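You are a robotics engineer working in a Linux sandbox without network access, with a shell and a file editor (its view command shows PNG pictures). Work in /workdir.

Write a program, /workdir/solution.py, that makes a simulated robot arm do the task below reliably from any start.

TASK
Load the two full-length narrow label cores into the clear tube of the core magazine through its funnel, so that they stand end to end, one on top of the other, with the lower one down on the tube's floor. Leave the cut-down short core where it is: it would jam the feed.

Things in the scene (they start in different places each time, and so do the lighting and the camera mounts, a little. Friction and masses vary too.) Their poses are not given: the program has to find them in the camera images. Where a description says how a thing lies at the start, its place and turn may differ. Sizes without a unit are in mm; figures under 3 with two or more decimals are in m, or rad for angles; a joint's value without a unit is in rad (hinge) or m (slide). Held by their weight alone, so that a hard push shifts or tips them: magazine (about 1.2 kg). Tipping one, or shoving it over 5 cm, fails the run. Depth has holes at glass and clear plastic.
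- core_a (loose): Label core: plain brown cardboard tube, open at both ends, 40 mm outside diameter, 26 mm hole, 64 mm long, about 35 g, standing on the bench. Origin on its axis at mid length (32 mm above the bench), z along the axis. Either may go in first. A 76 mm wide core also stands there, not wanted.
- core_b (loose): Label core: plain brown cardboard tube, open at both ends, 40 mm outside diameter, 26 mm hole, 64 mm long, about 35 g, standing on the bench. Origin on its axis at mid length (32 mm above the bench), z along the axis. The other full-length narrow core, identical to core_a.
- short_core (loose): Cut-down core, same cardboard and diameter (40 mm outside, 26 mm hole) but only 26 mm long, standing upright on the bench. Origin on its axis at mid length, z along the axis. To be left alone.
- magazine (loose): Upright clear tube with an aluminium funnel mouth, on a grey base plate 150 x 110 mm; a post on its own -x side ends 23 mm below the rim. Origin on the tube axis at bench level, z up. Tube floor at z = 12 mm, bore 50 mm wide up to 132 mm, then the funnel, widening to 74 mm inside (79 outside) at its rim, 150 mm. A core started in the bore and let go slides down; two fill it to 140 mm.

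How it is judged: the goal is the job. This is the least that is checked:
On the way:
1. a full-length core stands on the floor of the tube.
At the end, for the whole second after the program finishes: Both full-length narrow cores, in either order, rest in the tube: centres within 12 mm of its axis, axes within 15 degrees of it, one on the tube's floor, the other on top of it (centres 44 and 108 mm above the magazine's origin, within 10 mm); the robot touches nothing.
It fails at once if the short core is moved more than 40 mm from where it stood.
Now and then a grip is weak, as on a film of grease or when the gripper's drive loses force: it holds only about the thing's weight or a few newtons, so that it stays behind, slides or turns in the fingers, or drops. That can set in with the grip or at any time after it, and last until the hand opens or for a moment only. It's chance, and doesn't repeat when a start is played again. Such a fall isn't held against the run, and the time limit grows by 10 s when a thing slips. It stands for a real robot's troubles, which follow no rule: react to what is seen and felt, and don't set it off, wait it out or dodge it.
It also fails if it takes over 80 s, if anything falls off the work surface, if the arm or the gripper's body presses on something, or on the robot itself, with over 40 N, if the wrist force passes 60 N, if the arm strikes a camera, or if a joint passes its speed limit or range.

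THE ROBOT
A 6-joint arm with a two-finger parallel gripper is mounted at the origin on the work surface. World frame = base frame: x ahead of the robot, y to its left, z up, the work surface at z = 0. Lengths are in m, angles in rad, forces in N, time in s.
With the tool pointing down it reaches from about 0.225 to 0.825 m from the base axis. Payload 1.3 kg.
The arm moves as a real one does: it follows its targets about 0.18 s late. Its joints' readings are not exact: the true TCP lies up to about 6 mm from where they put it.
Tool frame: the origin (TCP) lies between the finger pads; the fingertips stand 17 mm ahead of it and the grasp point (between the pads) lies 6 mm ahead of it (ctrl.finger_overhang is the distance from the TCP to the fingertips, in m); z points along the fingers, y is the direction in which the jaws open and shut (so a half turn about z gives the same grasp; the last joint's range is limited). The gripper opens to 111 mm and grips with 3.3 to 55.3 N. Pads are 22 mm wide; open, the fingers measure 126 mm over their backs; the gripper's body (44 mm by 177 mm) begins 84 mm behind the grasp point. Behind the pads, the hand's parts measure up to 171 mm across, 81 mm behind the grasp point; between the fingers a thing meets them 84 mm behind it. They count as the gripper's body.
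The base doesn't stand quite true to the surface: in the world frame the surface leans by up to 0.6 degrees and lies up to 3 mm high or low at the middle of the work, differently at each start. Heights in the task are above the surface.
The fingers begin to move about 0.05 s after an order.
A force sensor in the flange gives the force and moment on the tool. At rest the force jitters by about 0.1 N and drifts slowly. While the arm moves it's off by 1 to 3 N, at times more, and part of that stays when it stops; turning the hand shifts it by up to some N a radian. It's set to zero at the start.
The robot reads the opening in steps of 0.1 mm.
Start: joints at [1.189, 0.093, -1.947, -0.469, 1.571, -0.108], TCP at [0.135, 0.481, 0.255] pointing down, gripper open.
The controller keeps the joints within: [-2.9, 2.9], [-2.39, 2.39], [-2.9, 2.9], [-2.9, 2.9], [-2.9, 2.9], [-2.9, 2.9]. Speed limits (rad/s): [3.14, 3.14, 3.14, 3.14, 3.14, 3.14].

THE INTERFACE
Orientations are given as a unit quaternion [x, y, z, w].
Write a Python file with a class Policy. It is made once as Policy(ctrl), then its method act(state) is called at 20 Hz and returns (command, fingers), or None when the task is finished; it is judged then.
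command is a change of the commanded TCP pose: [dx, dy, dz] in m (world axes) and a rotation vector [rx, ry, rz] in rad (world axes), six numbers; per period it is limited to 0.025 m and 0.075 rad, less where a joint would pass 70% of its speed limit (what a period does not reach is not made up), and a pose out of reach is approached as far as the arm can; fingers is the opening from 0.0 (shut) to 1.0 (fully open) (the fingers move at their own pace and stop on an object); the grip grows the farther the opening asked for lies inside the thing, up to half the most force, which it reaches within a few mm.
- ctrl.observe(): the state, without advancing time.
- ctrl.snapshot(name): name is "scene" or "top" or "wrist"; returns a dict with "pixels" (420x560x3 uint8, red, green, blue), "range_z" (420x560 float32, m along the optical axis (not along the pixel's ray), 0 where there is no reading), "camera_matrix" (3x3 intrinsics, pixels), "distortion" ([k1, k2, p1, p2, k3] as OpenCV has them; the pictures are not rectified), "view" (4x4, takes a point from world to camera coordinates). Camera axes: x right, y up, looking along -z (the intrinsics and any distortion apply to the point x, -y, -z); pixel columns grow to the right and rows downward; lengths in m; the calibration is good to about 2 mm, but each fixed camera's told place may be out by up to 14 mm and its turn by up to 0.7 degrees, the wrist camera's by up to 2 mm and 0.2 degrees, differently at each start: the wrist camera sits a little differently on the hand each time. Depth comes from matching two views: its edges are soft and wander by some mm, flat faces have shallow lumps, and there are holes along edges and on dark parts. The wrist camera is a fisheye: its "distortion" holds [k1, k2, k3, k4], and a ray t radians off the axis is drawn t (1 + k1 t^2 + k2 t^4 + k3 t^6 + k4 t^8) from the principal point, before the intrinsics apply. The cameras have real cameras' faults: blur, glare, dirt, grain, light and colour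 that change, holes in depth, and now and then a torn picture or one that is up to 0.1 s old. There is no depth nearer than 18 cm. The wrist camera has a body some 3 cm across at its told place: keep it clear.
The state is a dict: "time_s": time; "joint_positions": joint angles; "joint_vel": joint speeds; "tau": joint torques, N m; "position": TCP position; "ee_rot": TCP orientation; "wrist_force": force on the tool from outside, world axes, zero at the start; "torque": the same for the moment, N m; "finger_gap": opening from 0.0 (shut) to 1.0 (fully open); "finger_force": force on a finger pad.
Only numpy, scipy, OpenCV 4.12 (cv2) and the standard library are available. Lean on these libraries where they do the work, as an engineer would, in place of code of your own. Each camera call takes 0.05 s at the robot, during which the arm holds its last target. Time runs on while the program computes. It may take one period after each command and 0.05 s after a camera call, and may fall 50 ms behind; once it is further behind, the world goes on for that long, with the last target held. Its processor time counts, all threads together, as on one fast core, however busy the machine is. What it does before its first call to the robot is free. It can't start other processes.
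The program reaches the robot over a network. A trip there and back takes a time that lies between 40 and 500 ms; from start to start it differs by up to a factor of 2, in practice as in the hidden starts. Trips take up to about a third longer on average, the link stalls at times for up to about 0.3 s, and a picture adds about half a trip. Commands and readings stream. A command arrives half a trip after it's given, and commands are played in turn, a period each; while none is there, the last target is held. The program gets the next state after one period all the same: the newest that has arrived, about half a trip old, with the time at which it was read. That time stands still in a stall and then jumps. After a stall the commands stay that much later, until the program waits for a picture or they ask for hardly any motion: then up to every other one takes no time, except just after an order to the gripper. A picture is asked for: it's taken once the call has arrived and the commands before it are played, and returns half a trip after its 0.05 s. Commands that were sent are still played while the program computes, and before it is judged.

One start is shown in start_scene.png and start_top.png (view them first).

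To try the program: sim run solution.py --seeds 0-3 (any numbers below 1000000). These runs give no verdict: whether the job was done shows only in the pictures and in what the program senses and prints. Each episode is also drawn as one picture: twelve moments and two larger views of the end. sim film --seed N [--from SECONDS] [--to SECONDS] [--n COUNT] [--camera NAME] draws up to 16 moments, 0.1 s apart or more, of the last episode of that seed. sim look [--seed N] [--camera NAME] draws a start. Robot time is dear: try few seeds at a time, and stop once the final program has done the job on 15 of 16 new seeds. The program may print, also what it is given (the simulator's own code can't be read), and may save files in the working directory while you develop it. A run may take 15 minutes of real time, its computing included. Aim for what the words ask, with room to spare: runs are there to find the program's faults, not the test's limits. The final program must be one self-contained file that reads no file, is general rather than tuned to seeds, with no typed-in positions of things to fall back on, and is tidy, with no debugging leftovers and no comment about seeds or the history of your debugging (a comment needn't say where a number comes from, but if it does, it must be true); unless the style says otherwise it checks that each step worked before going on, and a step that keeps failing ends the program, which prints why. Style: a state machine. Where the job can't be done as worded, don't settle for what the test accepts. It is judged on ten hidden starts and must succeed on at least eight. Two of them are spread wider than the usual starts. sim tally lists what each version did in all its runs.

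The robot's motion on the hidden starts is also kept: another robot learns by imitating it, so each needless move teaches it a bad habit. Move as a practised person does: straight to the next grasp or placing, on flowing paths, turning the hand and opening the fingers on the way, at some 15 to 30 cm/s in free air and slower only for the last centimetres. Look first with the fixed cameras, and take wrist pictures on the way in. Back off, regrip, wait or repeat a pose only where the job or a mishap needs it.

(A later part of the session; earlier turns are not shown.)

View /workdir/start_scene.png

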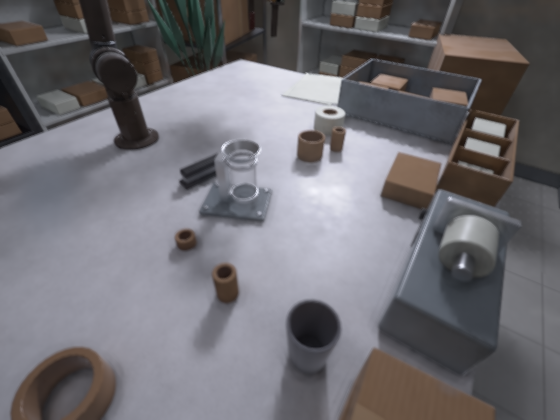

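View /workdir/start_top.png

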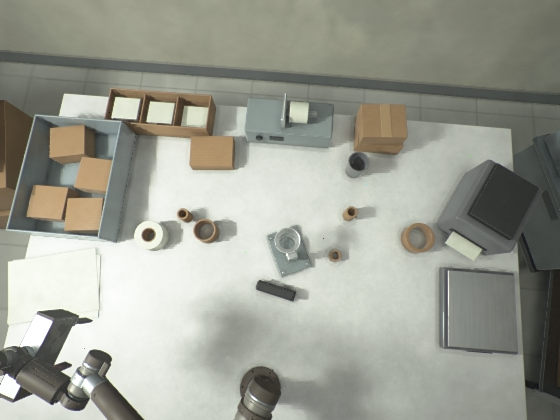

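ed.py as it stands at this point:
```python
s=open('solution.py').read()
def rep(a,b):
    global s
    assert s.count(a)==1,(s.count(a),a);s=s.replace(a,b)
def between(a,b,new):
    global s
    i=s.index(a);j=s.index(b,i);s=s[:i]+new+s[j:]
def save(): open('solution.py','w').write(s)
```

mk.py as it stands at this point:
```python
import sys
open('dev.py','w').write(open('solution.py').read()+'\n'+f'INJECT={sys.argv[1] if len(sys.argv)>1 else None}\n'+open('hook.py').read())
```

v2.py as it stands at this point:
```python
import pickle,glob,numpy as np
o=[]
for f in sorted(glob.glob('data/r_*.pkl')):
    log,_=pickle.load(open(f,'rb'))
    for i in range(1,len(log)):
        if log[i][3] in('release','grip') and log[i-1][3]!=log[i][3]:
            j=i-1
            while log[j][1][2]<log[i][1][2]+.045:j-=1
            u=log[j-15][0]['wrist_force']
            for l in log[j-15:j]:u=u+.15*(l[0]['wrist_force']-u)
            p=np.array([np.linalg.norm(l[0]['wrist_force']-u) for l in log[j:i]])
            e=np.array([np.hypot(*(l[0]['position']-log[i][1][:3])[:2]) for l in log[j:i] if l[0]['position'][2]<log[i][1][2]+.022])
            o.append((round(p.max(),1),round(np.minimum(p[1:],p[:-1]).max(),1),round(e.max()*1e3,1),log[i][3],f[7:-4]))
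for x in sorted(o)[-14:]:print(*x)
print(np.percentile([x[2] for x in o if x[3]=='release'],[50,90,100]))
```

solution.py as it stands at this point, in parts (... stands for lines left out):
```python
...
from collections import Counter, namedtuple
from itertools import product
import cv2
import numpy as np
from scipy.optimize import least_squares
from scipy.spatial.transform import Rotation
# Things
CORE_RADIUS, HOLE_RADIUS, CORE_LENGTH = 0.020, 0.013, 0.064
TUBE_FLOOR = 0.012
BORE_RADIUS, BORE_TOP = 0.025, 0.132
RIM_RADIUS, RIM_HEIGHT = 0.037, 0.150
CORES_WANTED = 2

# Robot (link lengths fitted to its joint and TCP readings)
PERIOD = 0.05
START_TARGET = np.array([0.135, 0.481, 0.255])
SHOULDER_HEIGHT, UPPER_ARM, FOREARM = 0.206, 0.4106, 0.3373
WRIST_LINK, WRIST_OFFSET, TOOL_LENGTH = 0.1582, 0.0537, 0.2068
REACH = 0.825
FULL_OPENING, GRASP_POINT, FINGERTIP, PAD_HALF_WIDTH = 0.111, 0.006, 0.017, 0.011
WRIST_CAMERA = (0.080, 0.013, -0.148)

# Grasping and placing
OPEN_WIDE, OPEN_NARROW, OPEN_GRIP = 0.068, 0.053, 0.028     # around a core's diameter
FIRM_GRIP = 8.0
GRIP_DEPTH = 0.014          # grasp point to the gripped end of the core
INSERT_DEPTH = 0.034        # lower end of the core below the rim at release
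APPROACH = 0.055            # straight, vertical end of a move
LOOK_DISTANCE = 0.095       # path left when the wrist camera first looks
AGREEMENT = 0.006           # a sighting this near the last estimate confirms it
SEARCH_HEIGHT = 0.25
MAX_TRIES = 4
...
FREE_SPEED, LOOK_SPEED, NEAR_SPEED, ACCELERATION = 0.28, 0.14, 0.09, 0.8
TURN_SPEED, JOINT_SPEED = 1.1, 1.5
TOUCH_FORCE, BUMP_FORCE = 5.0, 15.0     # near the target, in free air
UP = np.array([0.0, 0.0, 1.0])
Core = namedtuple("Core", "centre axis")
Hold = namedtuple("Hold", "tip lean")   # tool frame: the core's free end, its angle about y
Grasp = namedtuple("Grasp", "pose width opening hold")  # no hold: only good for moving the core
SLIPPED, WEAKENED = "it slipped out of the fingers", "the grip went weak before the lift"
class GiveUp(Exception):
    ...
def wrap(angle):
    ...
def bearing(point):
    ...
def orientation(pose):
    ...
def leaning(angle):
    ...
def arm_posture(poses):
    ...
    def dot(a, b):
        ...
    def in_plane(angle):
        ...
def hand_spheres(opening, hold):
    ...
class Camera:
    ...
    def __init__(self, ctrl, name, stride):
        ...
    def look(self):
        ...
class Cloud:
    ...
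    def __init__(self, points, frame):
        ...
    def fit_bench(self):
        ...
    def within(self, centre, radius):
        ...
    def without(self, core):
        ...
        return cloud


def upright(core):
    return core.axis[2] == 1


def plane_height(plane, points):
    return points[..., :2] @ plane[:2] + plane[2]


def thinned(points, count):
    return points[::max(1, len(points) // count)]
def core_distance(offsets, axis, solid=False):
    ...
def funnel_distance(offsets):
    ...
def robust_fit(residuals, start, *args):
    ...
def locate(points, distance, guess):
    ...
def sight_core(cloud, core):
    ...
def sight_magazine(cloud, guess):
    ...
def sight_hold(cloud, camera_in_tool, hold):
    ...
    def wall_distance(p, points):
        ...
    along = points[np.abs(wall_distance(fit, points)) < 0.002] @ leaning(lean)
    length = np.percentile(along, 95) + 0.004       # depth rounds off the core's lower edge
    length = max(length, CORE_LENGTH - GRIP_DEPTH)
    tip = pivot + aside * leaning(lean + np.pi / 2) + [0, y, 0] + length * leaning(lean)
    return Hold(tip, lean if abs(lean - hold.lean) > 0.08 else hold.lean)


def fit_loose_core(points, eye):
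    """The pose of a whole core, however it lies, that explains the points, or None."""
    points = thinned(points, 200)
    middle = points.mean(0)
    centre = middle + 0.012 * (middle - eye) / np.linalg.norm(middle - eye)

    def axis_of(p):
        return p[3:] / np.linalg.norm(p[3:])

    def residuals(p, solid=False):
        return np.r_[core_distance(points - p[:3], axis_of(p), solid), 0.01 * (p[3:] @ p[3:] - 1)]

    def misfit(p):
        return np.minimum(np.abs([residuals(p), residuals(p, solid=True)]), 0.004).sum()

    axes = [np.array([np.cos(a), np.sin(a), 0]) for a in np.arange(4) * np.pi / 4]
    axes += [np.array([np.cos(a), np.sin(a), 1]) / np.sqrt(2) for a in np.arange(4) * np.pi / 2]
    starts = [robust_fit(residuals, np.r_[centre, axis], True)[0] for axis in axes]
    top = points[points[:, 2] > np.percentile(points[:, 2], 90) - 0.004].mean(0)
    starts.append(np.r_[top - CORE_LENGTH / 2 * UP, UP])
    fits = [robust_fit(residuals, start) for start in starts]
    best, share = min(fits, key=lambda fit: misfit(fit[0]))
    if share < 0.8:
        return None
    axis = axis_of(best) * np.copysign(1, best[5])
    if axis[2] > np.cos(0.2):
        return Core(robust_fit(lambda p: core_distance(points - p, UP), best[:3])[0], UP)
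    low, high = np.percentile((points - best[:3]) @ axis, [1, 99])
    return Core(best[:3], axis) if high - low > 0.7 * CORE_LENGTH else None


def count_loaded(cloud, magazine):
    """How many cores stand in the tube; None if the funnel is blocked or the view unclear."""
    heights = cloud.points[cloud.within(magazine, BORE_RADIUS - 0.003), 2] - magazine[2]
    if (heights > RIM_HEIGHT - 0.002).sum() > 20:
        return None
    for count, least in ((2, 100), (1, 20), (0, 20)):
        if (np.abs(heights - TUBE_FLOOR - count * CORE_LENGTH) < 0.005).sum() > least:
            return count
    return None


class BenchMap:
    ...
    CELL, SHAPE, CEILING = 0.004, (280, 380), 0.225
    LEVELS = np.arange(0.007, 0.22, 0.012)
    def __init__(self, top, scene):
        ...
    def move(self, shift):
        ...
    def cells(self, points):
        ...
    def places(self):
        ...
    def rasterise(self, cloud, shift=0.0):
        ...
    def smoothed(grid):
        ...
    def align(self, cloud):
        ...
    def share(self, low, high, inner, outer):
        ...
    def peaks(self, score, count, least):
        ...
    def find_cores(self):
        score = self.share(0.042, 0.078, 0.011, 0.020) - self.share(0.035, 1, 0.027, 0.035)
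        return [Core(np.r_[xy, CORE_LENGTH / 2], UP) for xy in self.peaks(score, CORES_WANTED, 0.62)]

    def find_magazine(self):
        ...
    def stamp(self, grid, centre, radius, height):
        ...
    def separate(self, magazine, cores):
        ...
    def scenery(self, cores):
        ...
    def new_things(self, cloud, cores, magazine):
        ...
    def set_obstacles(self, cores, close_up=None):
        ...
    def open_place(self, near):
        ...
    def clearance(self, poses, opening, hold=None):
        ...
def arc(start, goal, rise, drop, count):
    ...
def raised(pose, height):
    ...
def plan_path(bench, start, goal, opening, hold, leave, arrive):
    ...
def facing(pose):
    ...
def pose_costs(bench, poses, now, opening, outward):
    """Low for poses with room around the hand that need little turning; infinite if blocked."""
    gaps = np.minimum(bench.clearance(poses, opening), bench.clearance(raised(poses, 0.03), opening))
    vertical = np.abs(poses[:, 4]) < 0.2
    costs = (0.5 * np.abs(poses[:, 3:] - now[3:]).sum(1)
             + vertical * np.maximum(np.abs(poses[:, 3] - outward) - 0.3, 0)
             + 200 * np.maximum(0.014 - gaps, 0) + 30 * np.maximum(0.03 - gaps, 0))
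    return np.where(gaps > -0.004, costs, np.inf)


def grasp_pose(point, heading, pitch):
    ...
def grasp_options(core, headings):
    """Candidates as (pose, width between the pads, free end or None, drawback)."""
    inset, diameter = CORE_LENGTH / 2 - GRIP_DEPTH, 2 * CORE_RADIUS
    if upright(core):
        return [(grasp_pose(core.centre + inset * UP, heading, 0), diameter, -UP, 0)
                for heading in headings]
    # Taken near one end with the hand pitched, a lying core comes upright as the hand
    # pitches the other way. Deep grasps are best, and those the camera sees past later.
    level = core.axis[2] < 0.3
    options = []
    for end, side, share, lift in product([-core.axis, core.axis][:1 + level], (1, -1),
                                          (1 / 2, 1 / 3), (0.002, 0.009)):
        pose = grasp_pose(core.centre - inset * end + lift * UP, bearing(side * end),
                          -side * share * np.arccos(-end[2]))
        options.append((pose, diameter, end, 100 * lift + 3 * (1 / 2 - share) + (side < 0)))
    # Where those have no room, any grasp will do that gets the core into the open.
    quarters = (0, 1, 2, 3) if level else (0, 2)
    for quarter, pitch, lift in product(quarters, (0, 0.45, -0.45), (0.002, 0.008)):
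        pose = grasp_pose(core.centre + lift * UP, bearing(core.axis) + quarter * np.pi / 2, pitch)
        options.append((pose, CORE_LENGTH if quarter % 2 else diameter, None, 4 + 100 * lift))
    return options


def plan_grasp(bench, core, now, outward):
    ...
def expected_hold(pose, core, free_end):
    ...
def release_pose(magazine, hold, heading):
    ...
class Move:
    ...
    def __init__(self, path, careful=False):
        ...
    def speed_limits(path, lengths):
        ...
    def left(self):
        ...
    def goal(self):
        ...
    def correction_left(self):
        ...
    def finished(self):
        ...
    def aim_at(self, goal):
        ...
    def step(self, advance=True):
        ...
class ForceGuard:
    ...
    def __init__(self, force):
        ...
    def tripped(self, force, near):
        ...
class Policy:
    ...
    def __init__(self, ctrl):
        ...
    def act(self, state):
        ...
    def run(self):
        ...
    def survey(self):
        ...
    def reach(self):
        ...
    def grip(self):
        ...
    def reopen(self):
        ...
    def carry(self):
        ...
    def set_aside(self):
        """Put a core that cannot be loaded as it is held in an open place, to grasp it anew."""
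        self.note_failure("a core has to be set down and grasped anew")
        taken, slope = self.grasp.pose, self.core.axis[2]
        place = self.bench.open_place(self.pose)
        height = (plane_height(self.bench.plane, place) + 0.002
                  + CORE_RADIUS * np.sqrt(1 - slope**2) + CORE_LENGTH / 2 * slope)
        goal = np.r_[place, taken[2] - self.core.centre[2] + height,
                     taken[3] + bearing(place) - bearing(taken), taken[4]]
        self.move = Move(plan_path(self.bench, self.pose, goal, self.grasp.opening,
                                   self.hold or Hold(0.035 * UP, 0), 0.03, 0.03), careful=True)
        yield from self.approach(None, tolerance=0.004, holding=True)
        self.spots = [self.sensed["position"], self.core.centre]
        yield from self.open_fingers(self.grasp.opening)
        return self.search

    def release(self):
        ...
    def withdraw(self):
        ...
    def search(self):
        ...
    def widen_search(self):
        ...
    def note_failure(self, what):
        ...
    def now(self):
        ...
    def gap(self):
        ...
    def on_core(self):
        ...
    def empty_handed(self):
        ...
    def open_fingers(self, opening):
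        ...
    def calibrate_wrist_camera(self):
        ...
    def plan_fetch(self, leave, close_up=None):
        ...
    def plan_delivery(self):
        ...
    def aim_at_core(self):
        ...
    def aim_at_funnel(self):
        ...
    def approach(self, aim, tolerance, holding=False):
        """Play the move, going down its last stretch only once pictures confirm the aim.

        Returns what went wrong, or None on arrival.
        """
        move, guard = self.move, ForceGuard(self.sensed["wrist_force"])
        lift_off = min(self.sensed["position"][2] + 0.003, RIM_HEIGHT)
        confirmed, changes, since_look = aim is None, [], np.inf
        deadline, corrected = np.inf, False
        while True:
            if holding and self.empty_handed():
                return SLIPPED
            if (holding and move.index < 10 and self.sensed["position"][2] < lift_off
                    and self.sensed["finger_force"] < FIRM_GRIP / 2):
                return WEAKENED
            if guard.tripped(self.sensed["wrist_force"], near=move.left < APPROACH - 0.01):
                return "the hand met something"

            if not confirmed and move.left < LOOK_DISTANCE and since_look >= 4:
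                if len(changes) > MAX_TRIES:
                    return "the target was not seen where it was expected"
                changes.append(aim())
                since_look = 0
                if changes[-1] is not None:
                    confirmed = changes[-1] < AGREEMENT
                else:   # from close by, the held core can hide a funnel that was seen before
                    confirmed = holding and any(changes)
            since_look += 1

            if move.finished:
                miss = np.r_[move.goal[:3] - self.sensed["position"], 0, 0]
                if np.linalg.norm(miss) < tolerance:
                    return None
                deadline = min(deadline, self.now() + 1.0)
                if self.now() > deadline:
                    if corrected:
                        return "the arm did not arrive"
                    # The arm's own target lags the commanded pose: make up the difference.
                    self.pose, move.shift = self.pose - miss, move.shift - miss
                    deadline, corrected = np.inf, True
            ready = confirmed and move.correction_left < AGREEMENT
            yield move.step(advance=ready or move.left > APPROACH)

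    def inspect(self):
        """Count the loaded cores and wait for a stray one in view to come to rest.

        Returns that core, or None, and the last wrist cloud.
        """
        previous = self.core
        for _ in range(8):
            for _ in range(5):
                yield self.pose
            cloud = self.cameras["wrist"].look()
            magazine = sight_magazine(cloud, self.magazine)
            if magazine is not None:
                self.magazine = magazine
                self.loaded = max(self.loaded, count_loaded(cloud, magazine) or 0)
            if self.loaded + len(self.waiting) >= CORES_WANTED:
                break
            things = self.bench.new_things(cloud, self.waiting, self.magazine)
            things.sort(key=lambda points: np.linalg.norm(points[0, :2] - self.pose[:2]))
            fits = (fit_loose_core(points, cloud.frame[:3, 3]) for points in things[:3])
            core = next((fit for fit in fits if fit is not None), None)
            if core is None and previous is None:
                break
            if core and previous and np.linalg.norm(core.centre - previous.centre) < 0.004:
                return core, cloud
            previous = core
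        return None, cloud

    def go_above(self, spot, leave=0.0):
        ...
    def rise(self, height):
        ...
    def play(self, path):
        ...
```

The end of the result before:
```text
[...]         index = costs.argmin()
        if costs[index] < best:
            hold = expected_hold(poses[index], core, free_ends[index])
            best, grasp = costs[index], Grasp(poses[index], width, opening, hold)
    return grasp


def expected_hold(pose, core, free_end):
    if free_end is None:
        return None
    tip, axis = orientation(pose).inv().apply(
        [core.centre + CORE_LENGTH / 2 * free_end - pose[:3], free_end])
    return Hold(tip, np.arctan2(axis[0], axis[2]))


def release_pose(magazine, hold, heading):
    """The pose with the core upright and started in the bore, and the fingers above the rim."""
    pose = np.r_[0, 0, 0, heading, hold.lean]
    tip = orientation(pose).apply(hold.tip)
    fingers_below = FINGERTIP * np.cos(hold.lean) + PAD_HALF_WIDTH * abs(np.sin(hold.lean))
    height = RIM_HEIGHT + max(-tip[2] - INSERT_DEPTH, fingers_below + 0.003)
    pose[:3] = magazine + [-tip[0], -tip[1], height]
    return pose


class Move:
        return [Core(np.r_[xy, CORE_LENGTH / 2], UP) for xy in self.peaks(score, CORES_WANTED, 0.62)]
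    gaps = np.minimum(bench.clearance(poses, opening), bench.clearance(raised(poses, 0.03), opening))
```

```bash
cd /workdir; python3 - <<'E'
from ed import *
rep('''def fit_loose_core(points, eye):
    """The pose of a whole core, however it lies, that explains the points, or None."""
    points = thinned(points, 200)
''','''def fit_loose_core(points, cloud):
    """The pose of a full-length core, however it lies, that explains the points, or None."""
    points, eye = thinned(points, 200), cloud.frame[:3, 3]
''')
between("    if share < 0.8:\n        return None\n    axis","def count_loaded",'''    core = Core(best[:3], axis_of(best) * np.copysign(1, best[5]))
    if core.axis[2] > np.cos(0.2):
        core = Core(robust_fit(lambda p: core_distance(points - p, UP), core.centre)[0], UP)
    # Taken for a full-length one, the cut-down core would reach into the bench or end too soon.
    underside = core.centre[2] - half_height(core) - plane_height(cloud.plane, core.centre)
    span = np.ptp(np.percentile(points @ core.axis, [1, 99]))
    whole = underside > -0.005 and (upright(core) or span > 0.7 * CORE_LENGTH)
    return core if share > 0.8 and whole else None


''')
rep('''def plane_height(''','''def half_height(core):
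    return CORE_RADIUS * np.hypot(*core.axis[:2]) + CORE_LENGTH / 2 * core.axis[2]


def plane_height(''')
rep("fit_loose_core(points, cloud.frame[:3, 3])","fit_loose_core(points, cloud)")
rep('''        taken, slope = self.grasp.pose, self.core.axis[2]
        place = self.bench.open_place(self.pose)
        height = (plane_height(self.bench.plane, place) + 0.002
                  + CORE_RADIUS * np.sqrt(1 - slope**2) + CORE_LENGTH / 2 * slope)
''','''        taken, place = self.grasp.pose, self.bench.open_place(self.pose)
        height = plane_height(self.bench.plane, place) + half_height(self.core) + 0.002
''')
rep('''        return [Core(np.r_[xy, CORE_LENGTH / 2], UP) for xy in self.peaks(score, CORES_WANTED, 0.62)]''','''        found = self.peaks(score, CORES_WANTED, 0.62)
        return [Core(np.r_[xy, CORE_LENGTH / 2], UP) for xy in found]''')
rep('''    gaps = np.minimum(bench.clearance(poses, opening), bench.clearance(raised(poses, 0.03), opening))''','''    gaps = np.minimum(*(bench.clearance(raised(poses, height), opening) for height in (0, 0.03)))''')
rep("core\n\n\nSLIPPED","core\n\nSLIPPED")
rep('''# Robot (link lengths fitted to its joint and TCP readings)
PERIOD = 0.05
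START_TARGET = np.array([0.135, 0.481, 0.255])
''','''# Robot (link lengths and camera place taken from its own readings)
PERIOD = 0.05
START_TARGET = np.array([0.135, 0.481, 0.255])  # the arm may rest a centimetre off this target
''')
rep("    # Where those have no room,","    # Where those have no room,")
rep("Deep grasps are best, and those the camera sees past later.","Deep grasps are best, and those that keep the funnel in view.")
rep("The arm's own target lags the commanded pose: make up the difference.","The arm's own target is off the commanded pose: make up the difference.")
save()
E
cat > off5.py <<'E'
import pickle,numpy as np,glob
from solution import *
np.set_printoptions(precision=2,suppress=True,linewidth=200)
class C:
    def __init__(s,d):s.d=d
    def snapshot(s,n):return s.d[n]
op=BenchMap.peaks
def pk(s,score,count,least):
    f=op(s,score,count+1,0);print(np.array([score[s.cells(x)] for x in f]),end=' ');return op(s,score,count,least)
BenchMap.peaks=pk
for f in sorted(glob.glob('data/r_*.pkl')):
    log,pics=pickle.load(open(f,'rb'));d={'top':pics[0][2],'scene':pics[1][2]};p=Policy(C(d));p.act(log[0][0])
    # offer every low blob (short core, stapler, wide core...) to the loose-core fit
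    p.bench.fixed[p.bench.fixed<.075]=0;acc=set()
    for q in pics[2:]:
        if q[0] in('reach','withdraw','search'):
            d['wrist']=q[2];cl=p.cameras['wrist'].look()
            for x in p.bench.new_things(cl,[],q[4]):
                c=fit_loose_core(x,cl)
                if c: acc.add((*np.round(c.centre[:2]*50).astype(int).tolist(),int(c.centre[2]*100),upright(c).item()))
    print(f[7:-4],np.round(np.array([c.centre[:2] for c in p.waiting+[p.core]])*50).tolist(),acc)
E
OMP_NUM_THREADS=1 python3 off5.py
```

```bash
cd /workdir; cat >> hook.py <<'E'
if INJECT and len(INJECT)>3 and INJECT[3]=='blindhold':
    _sh=sight_hold
    def sight_hold(c,x,h): return h
if INJECT and len(INJECT)>3 and INJECT[3]=='widen':
    _fl=fit_loose_core;_on=[False];_ws=_P.widen_search
    def _w(s): _on[0]=True;return (yield from _ws(s))
    _P.widen_search=_w
    def fit_loose_core(*a): return _fl(*a) if _on[0] else None
E
python3 mk.py "('skew',0.25,0)"; sim run dev.py --seeds 12 | grep -v -e sight_core;  python3 mk.py "('z',0.13,1,'widen')"; sim run dev.py --seeds 17 | grep -v -e sight_ -e count_; python3 mk.py "('skew',0.25,0,'blindhold')"; sim run dev.py --seeds 18 | grep -v -e sight_core -e sight_hold
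```

```text
[0.93 0.48] [0.87 0.86 0.52] 11482 [[23.0, -15.0], [30.0, 10.0]] {(30, 10, 3, True)}
[0.87 0.6 ] [0.92 0.85 0.48] 12039 [[31.0, 10.0], [25.0, 17.0]] {(32, 7, 1, False), (31, 11, 3, True), (37, -13, 6, True), (25, 17, 3, True), (21, -9, 3, True), (33, 2, 10, True)}
[0.82 0.5 ] [0.83 0.79 0.52] 19200 [[24.0, -20.0], [26.0, 18.0]] {(24, -20, 3, True), (35, -1, 10, True), (24, -19, 3, True), (34, 5, 1, False)}
[0.82 0.58] [0.92 0.82 0.52] 2959 [[27.0, -10.0], [25.0, 13.0]] {(25, 12, 3, True)}
[0.86 0.53] [0.9 0.8 0.5] 31876 [[29.0, -10.0], [25.0, 11.0]] {(27, 3, 10, True), (29, -11, 3, True), (18, 2, 3, False), (25, 11, 3, True), (20, 13, 5, False)}
[0.89 0.63] [0.98 0.92 0.53] 3765 [[32.0, -13.0], [27.0, -12.0]] {(19, -1, 2, False), (32, -13, 2, True), (27, -12, 2, True)}
[0.87 0.57] [0.83 0.82 0.48] 41312 [[22.0, -6.0], [29.0, 22.0]] {(28, 22, 3, True), (22, 30, 9, False)}
[0.84 0.69] [0.92 0.92 0.51] 50284 [[26.0, -12.0], [24.0, 11.0]] {(30, 3, 10, True), (24, 11, 2, True), (26, -11, 2, True), (31, 12, 3, True)}
[0.79 0.66] [0.97 0.85 0.53] 50618 [[31.0, -12.0], [28.0, 14.0]] {(31, 0, 15, False), (31, 0, 10, True), (31, -11, 2, True), (28, 15, 3, True)}
[0.86 0.32] [0.92 0.86 0.55] 5925 [[33.0, -7.0], [26.0, -11.0]] {(38, 11, 3, False), (17, 0, 3, False), (26, -11, 2, True), (34, 1, 10, True), (33, -6, 2, True), (17, 0, 2, False), (37, -11, 5, True)}
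[0.9  0.59] [0.93 0.86 0.57] 61040 [[25.0, -18.0], [26.0, 9.0]] {(37, -8, 6, True), (26, 9, 3, True), (25, -18, 3, True), (15, 3, 2, False), (31, 16, 3, True), (23, 2, 10, True)}
[0.84 0.76] [0.93 0.85 0.54] 68904 [[26.0, -17.0], [29.0, -12.0]] {(27, -17, 2, True), (29, -12, 2, True)}
[0.84 0.22] [0.88 0.86 0.52] 72452 [[18.0, -13.0], [29.0, 14.0]] {(18, -13, 3, True), (35, -2, 10, True), (37, -14, 5, True), (17, 0, 2, False), (36, 3, 1, False), (17, -1, 3, False), (30, 5, 1, False), (28, 14, 3, True), (36, -16, 8, False)}
[0.93 0.39] [0.92 0.85 0.51] 77633 [[27.0, -15.0], [25.0, 13.0]] {(25, 13, 3, True), (25, -24, 3, False), (29, -7, 11, True), (36, -11, 6, True), (23, 7, 2, False), (30, 15, 3, True), (27, -15, 3, True), (24, 7, 2, False), (36, -10, 6, True)}
[0.84 0.3 ] [0.9  0.9  0.51] 82060 [[30.0, -13.0], [22.0, -8.0]] {(16, 2, 3, False), (31, -13, 3, True), (22, -8, 3, True), (30, -4, 10, True)}
[0.88 0.63] [0.87 0.85 0.52] 95708 [[20.0, -7.0], [29.0, 9.0]] {(20, -6, 3, True), (29, 9, 3, True), (25, 22, 3, True), (37, -11, 6, True), (31, 2, 10, True), (26, 7, 2, False), (16, -3, 2, False), (37, -13, 6, False)}
[0.89 0.56] [0.86 0.83 0.48] 98716 [[27.0, -7.0], [22.0, 6.0]] {(29, 1, 15, False), (27, -7, 3, True), (22, 6, 3, True), (18, 3, 3, False), (29, 1, 11, True), (18, 0, 3, False)}
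```

```text
seed 12: ran (17.47 s, 0.13 s of it while the program computed)
  peaks (forces smoothed over 0.04 s; joint_speed as a share of its limit): {'wrist_N': 2.83, 'joint_speed': 0.38}
  printed:
    0.00 survey [0.135  0.481  0.255  1.2928 0.    ] 111.0 0.0
    0.00 reach [0.135  0.481  0.255  1.2928 0.    ] 111.0 0.0
    3.83 grip [0.4926 0.2487 0.0646 0.4219 0.25  ] 68.0 0.0
    4.33 carry [0.4926 0.2487 0.0646 0.4219 0.25  ] 38.5 27.6
        sight_magazine [0.6049 0.0737 0.0017]
        sight_hold Hold(tip=array([0.0195, 0.0014, 0.0611]), lean=np.float64(0.2995118719566666))
        sight_magazine [0.6055 0.0738 0.0017]
        sight_hold Hold(tip=array([0.0149, 0.0013, 0.0621]), lean=np.float64(0.2995118719566666))
    7.29 release [0.6087 0.0766 0.1815 0.4138 0.2995] 38.9 6.3
    7.54 withdraw [0.6087 0.0766 0.1815 0.4138 0.2995] 47.4 0.0
        count_loaded 1
    8.34 reach [0.5658 0.069  0.25   0.1213 0.    ] 52.9 0.0
    11.31 grip [ 0.5371 -0.2126  0.068  -0.1787 -0.25  ] 68.0 0.0
    11.71 carry [ 0.5371 -0.2126  0.068  -0.1787 -0.25  ] 38.6 27.7
        sight_magazine [0.6056 0.0728 0.0021]
        sight_hold Hold(tip=array([-0.0155,  0.0017,  0.0609]), lean=np.float64(-0.252818981342187))
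        sight_magazine [0.6058 0.0731 0.0025]
        sight_hold Hold(tip=array([-0.0158,  0.0019,  0.0613]), lean=np.float64(-0.252818981342187))
    14.87 release [ 0.6062  0.0749  0.1817 -0.1787 -0.2528] 38.5 27.6
    15.12 withdraw [ 0.6062  0.0749  0.1817 -0.1787 -0.2528] 48.1 0.0
        count_loaded 2
    Both cores stand in the tube.
    tag 2959
seed 12 drawn, picture: /workdir/pics/film_28_12.png
1 run
seed 17: ran (27.94 s, 0.41 s of it while the program computed)
  peaks (forces smoothed over 0.04 s; joint_speed as a share of its limit): {'wrist_N': 3.19, 'joint_speed': 0.48}
  printed:
    0.00 survey [0.135  0.481  0.255  1.2967 0.    ] 111.0 0.0
    0.00 reach [0.135  0.481  0.255  1.2967 0.    ] 111.0 0.0
    3.64 grip [0.5615 0.3352 0.0598 0.0127 0.    ] 68.0 0.0
    4.06 carry [0.5615 0.3352 0.0598 0.0127 0.    ] 38.9 27.6
    7.08 release [0.4321 0.0862 0.1736 0.0127 0.    ] 38.9 11.1
    7.28 withdraw [0.4321 0.0862 0.1736 0.0127 0.    ] 42.3 0.0
    7.72 reach [0.4335 0.0801 0.2233 0.0127 0.    ] 52.9 0.0
    10.57 grip [ 0.5106 -0.2329  0.0553  0.0127  0.    ] 68.0 0.0
    10.93 carry [ 0.5106 -0.2329  0.0553  0.0127  0.    ] 39.3 19.9
    INJECT [ 0.5011 -0.2076  0.1343]
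    12.2 s: carrying a core: it slipped out of the fingers
    12.18 search [ 0.4606 -0.0285  0.24    0.0127  0.    ] 31.0 0.0
    16.10 widen_search [0.3931 0.079  0.25   0.1984 0.    ] 68.0 0.0
    16.1 s: a core is missing
    17.93 search [ 0.4833 -0.1701  0.25   -0.3384  0.    ] 68.0 0.0
        fit_loose_core Core(centre=array([ 0.5269, -0.1786,  0.0188]), axis=array([-0.9893,  0.1461,  0.0025]))
        fit_loose_core Core(centre=array([ 0.5273, -0.1786,  0.0189]), axis=array([-0.9903,  0.1386,  0.0018]))
    18.69 reach [ 0.4833 -0.1701  0.25   -0.3384  0.    ] 68.0 0.0
    21.09 grip [ 0.5061 -0.1744  0.0341 -0.1391 -0.523 ] 68.0 0.0
    21.44 carry [ 0.5061 -0.1744  0.0341 -0.1391 -0.523 ] 39.4 27.5
    24.85 release [ 0.448   0.0836  0.1699 -0.1391  1.046 ] 38.6 27.6
    25.05 withdraw [ 0.448   0.0836  0.1699 -0.1391  1.046 ] 45.1 0.0
    Both cores stand in the tube.
    tag 30934
seed 17 drawn, picture: /workdir/pics/film_29_17.png
1 run
seed 18: ran (25.95 s, 0.36 s of it while the program computed)
  peaks (forces smoothed over 0.04 s; joint_speed as a share of its limit): {'wrist_N': 13.11, 'joint_speed': 0.35}
  printed:
    0.00 survey [0.135  0.481  0.255  1.2928 0.    ] 111.0 0.0
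    0.00 reach [0.135  0.481  0.255  1.2928 0.    ] 111.0 0.0
    3.58 grip [0.385  0.2252 0.0657 1.2928 0.25  ] 68.0 0.0
    3.99 carry [0.385  0.2252 0.0657 1.2928 0.25  ] 38.9 27.6
        sight_magazine [0.6255 0.0011 0.0021]
    6.6 s: carrying a core: the hand met something
    7.21 carry [ 0.6255  0.0011  0.2491  0.3015 -0.    ] 38.6 27.6
        sight_magazine [0.6443 0.0028 0.0022]
        sight_magazine [0.6443 0.0028 0.0023]
    8.3 s: carrying a core: the hand met something
    8.88 set_aside [ 0.6443  0.0028  0.2493  0.3015 -0.    ] 38.6 27.6
    8.9 s: a core has to be set down and grasped anew
    11.53 search [0.5611 0.1529 0.0684 1.0381 0.25  ] 47.3 0.0
        sight_magazine None
        fit_loose_core Core(centre=array([0.5825, 0.182 , 0.034 ]), axis=array([0., 0., 1.]))
        sight_magazine [0.6661 0.0082 0.0033]
        count_loaded None
        fit_loose_core Core(centre=array([0.5822, 0.182 , 0.034 ]), axis=array([0., 0., 1.]))
    12.92 reach [0.5611 0.1529 0.139  1.0381 0.25  ] 68.0 0.0
    15.12 grip [ 0.5819  0.1821  0.0668  0.3123 -0.25  ] 68.0 0.0
    15.52 carry [ 0.5819  0.1821  0.0668  0.3123 -0.25  ] 38.5 27.7
        sight_magazine [0.6659 0.0067 0.0022]
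    18.02 release [ 0.6659  0.0067  0.1742  0.3123 -0.    ] 38.6 22.5
    18.23 withdraw [ 0.6659  0.0067  0.1742  0.3123 -0.    ] 45.1 0.0
        count_loaded 1
    18.68 reach [ 0.6618  0.0011  0.2274  0.3122 -0.    ] 52.9 0.0
    20.78 grip [ 0.5713 -0.1274  0.0571  0.31    0.    ] 68.0 0.0
    21.14 carry [ 0.5713 -0.1274  0.0571  0.31    0.    ] 39.4 26.4
        sight_magazine [0.6668 0.0071 0.0022]
    23.71 release [ 0.6668  0.0071  0.1742  0.31   -0.    ] 39.0 27.6
    23.91 withdraw [ 0.6668  0.0071  0.1742  0.31   -0.    ] 45.5 0.0
        count_loaded 2
    Both cores stand in the tube.
    tag 43316
seed 18 drawn, picture: /workdir/pics/film_30_18.png
1 run
```

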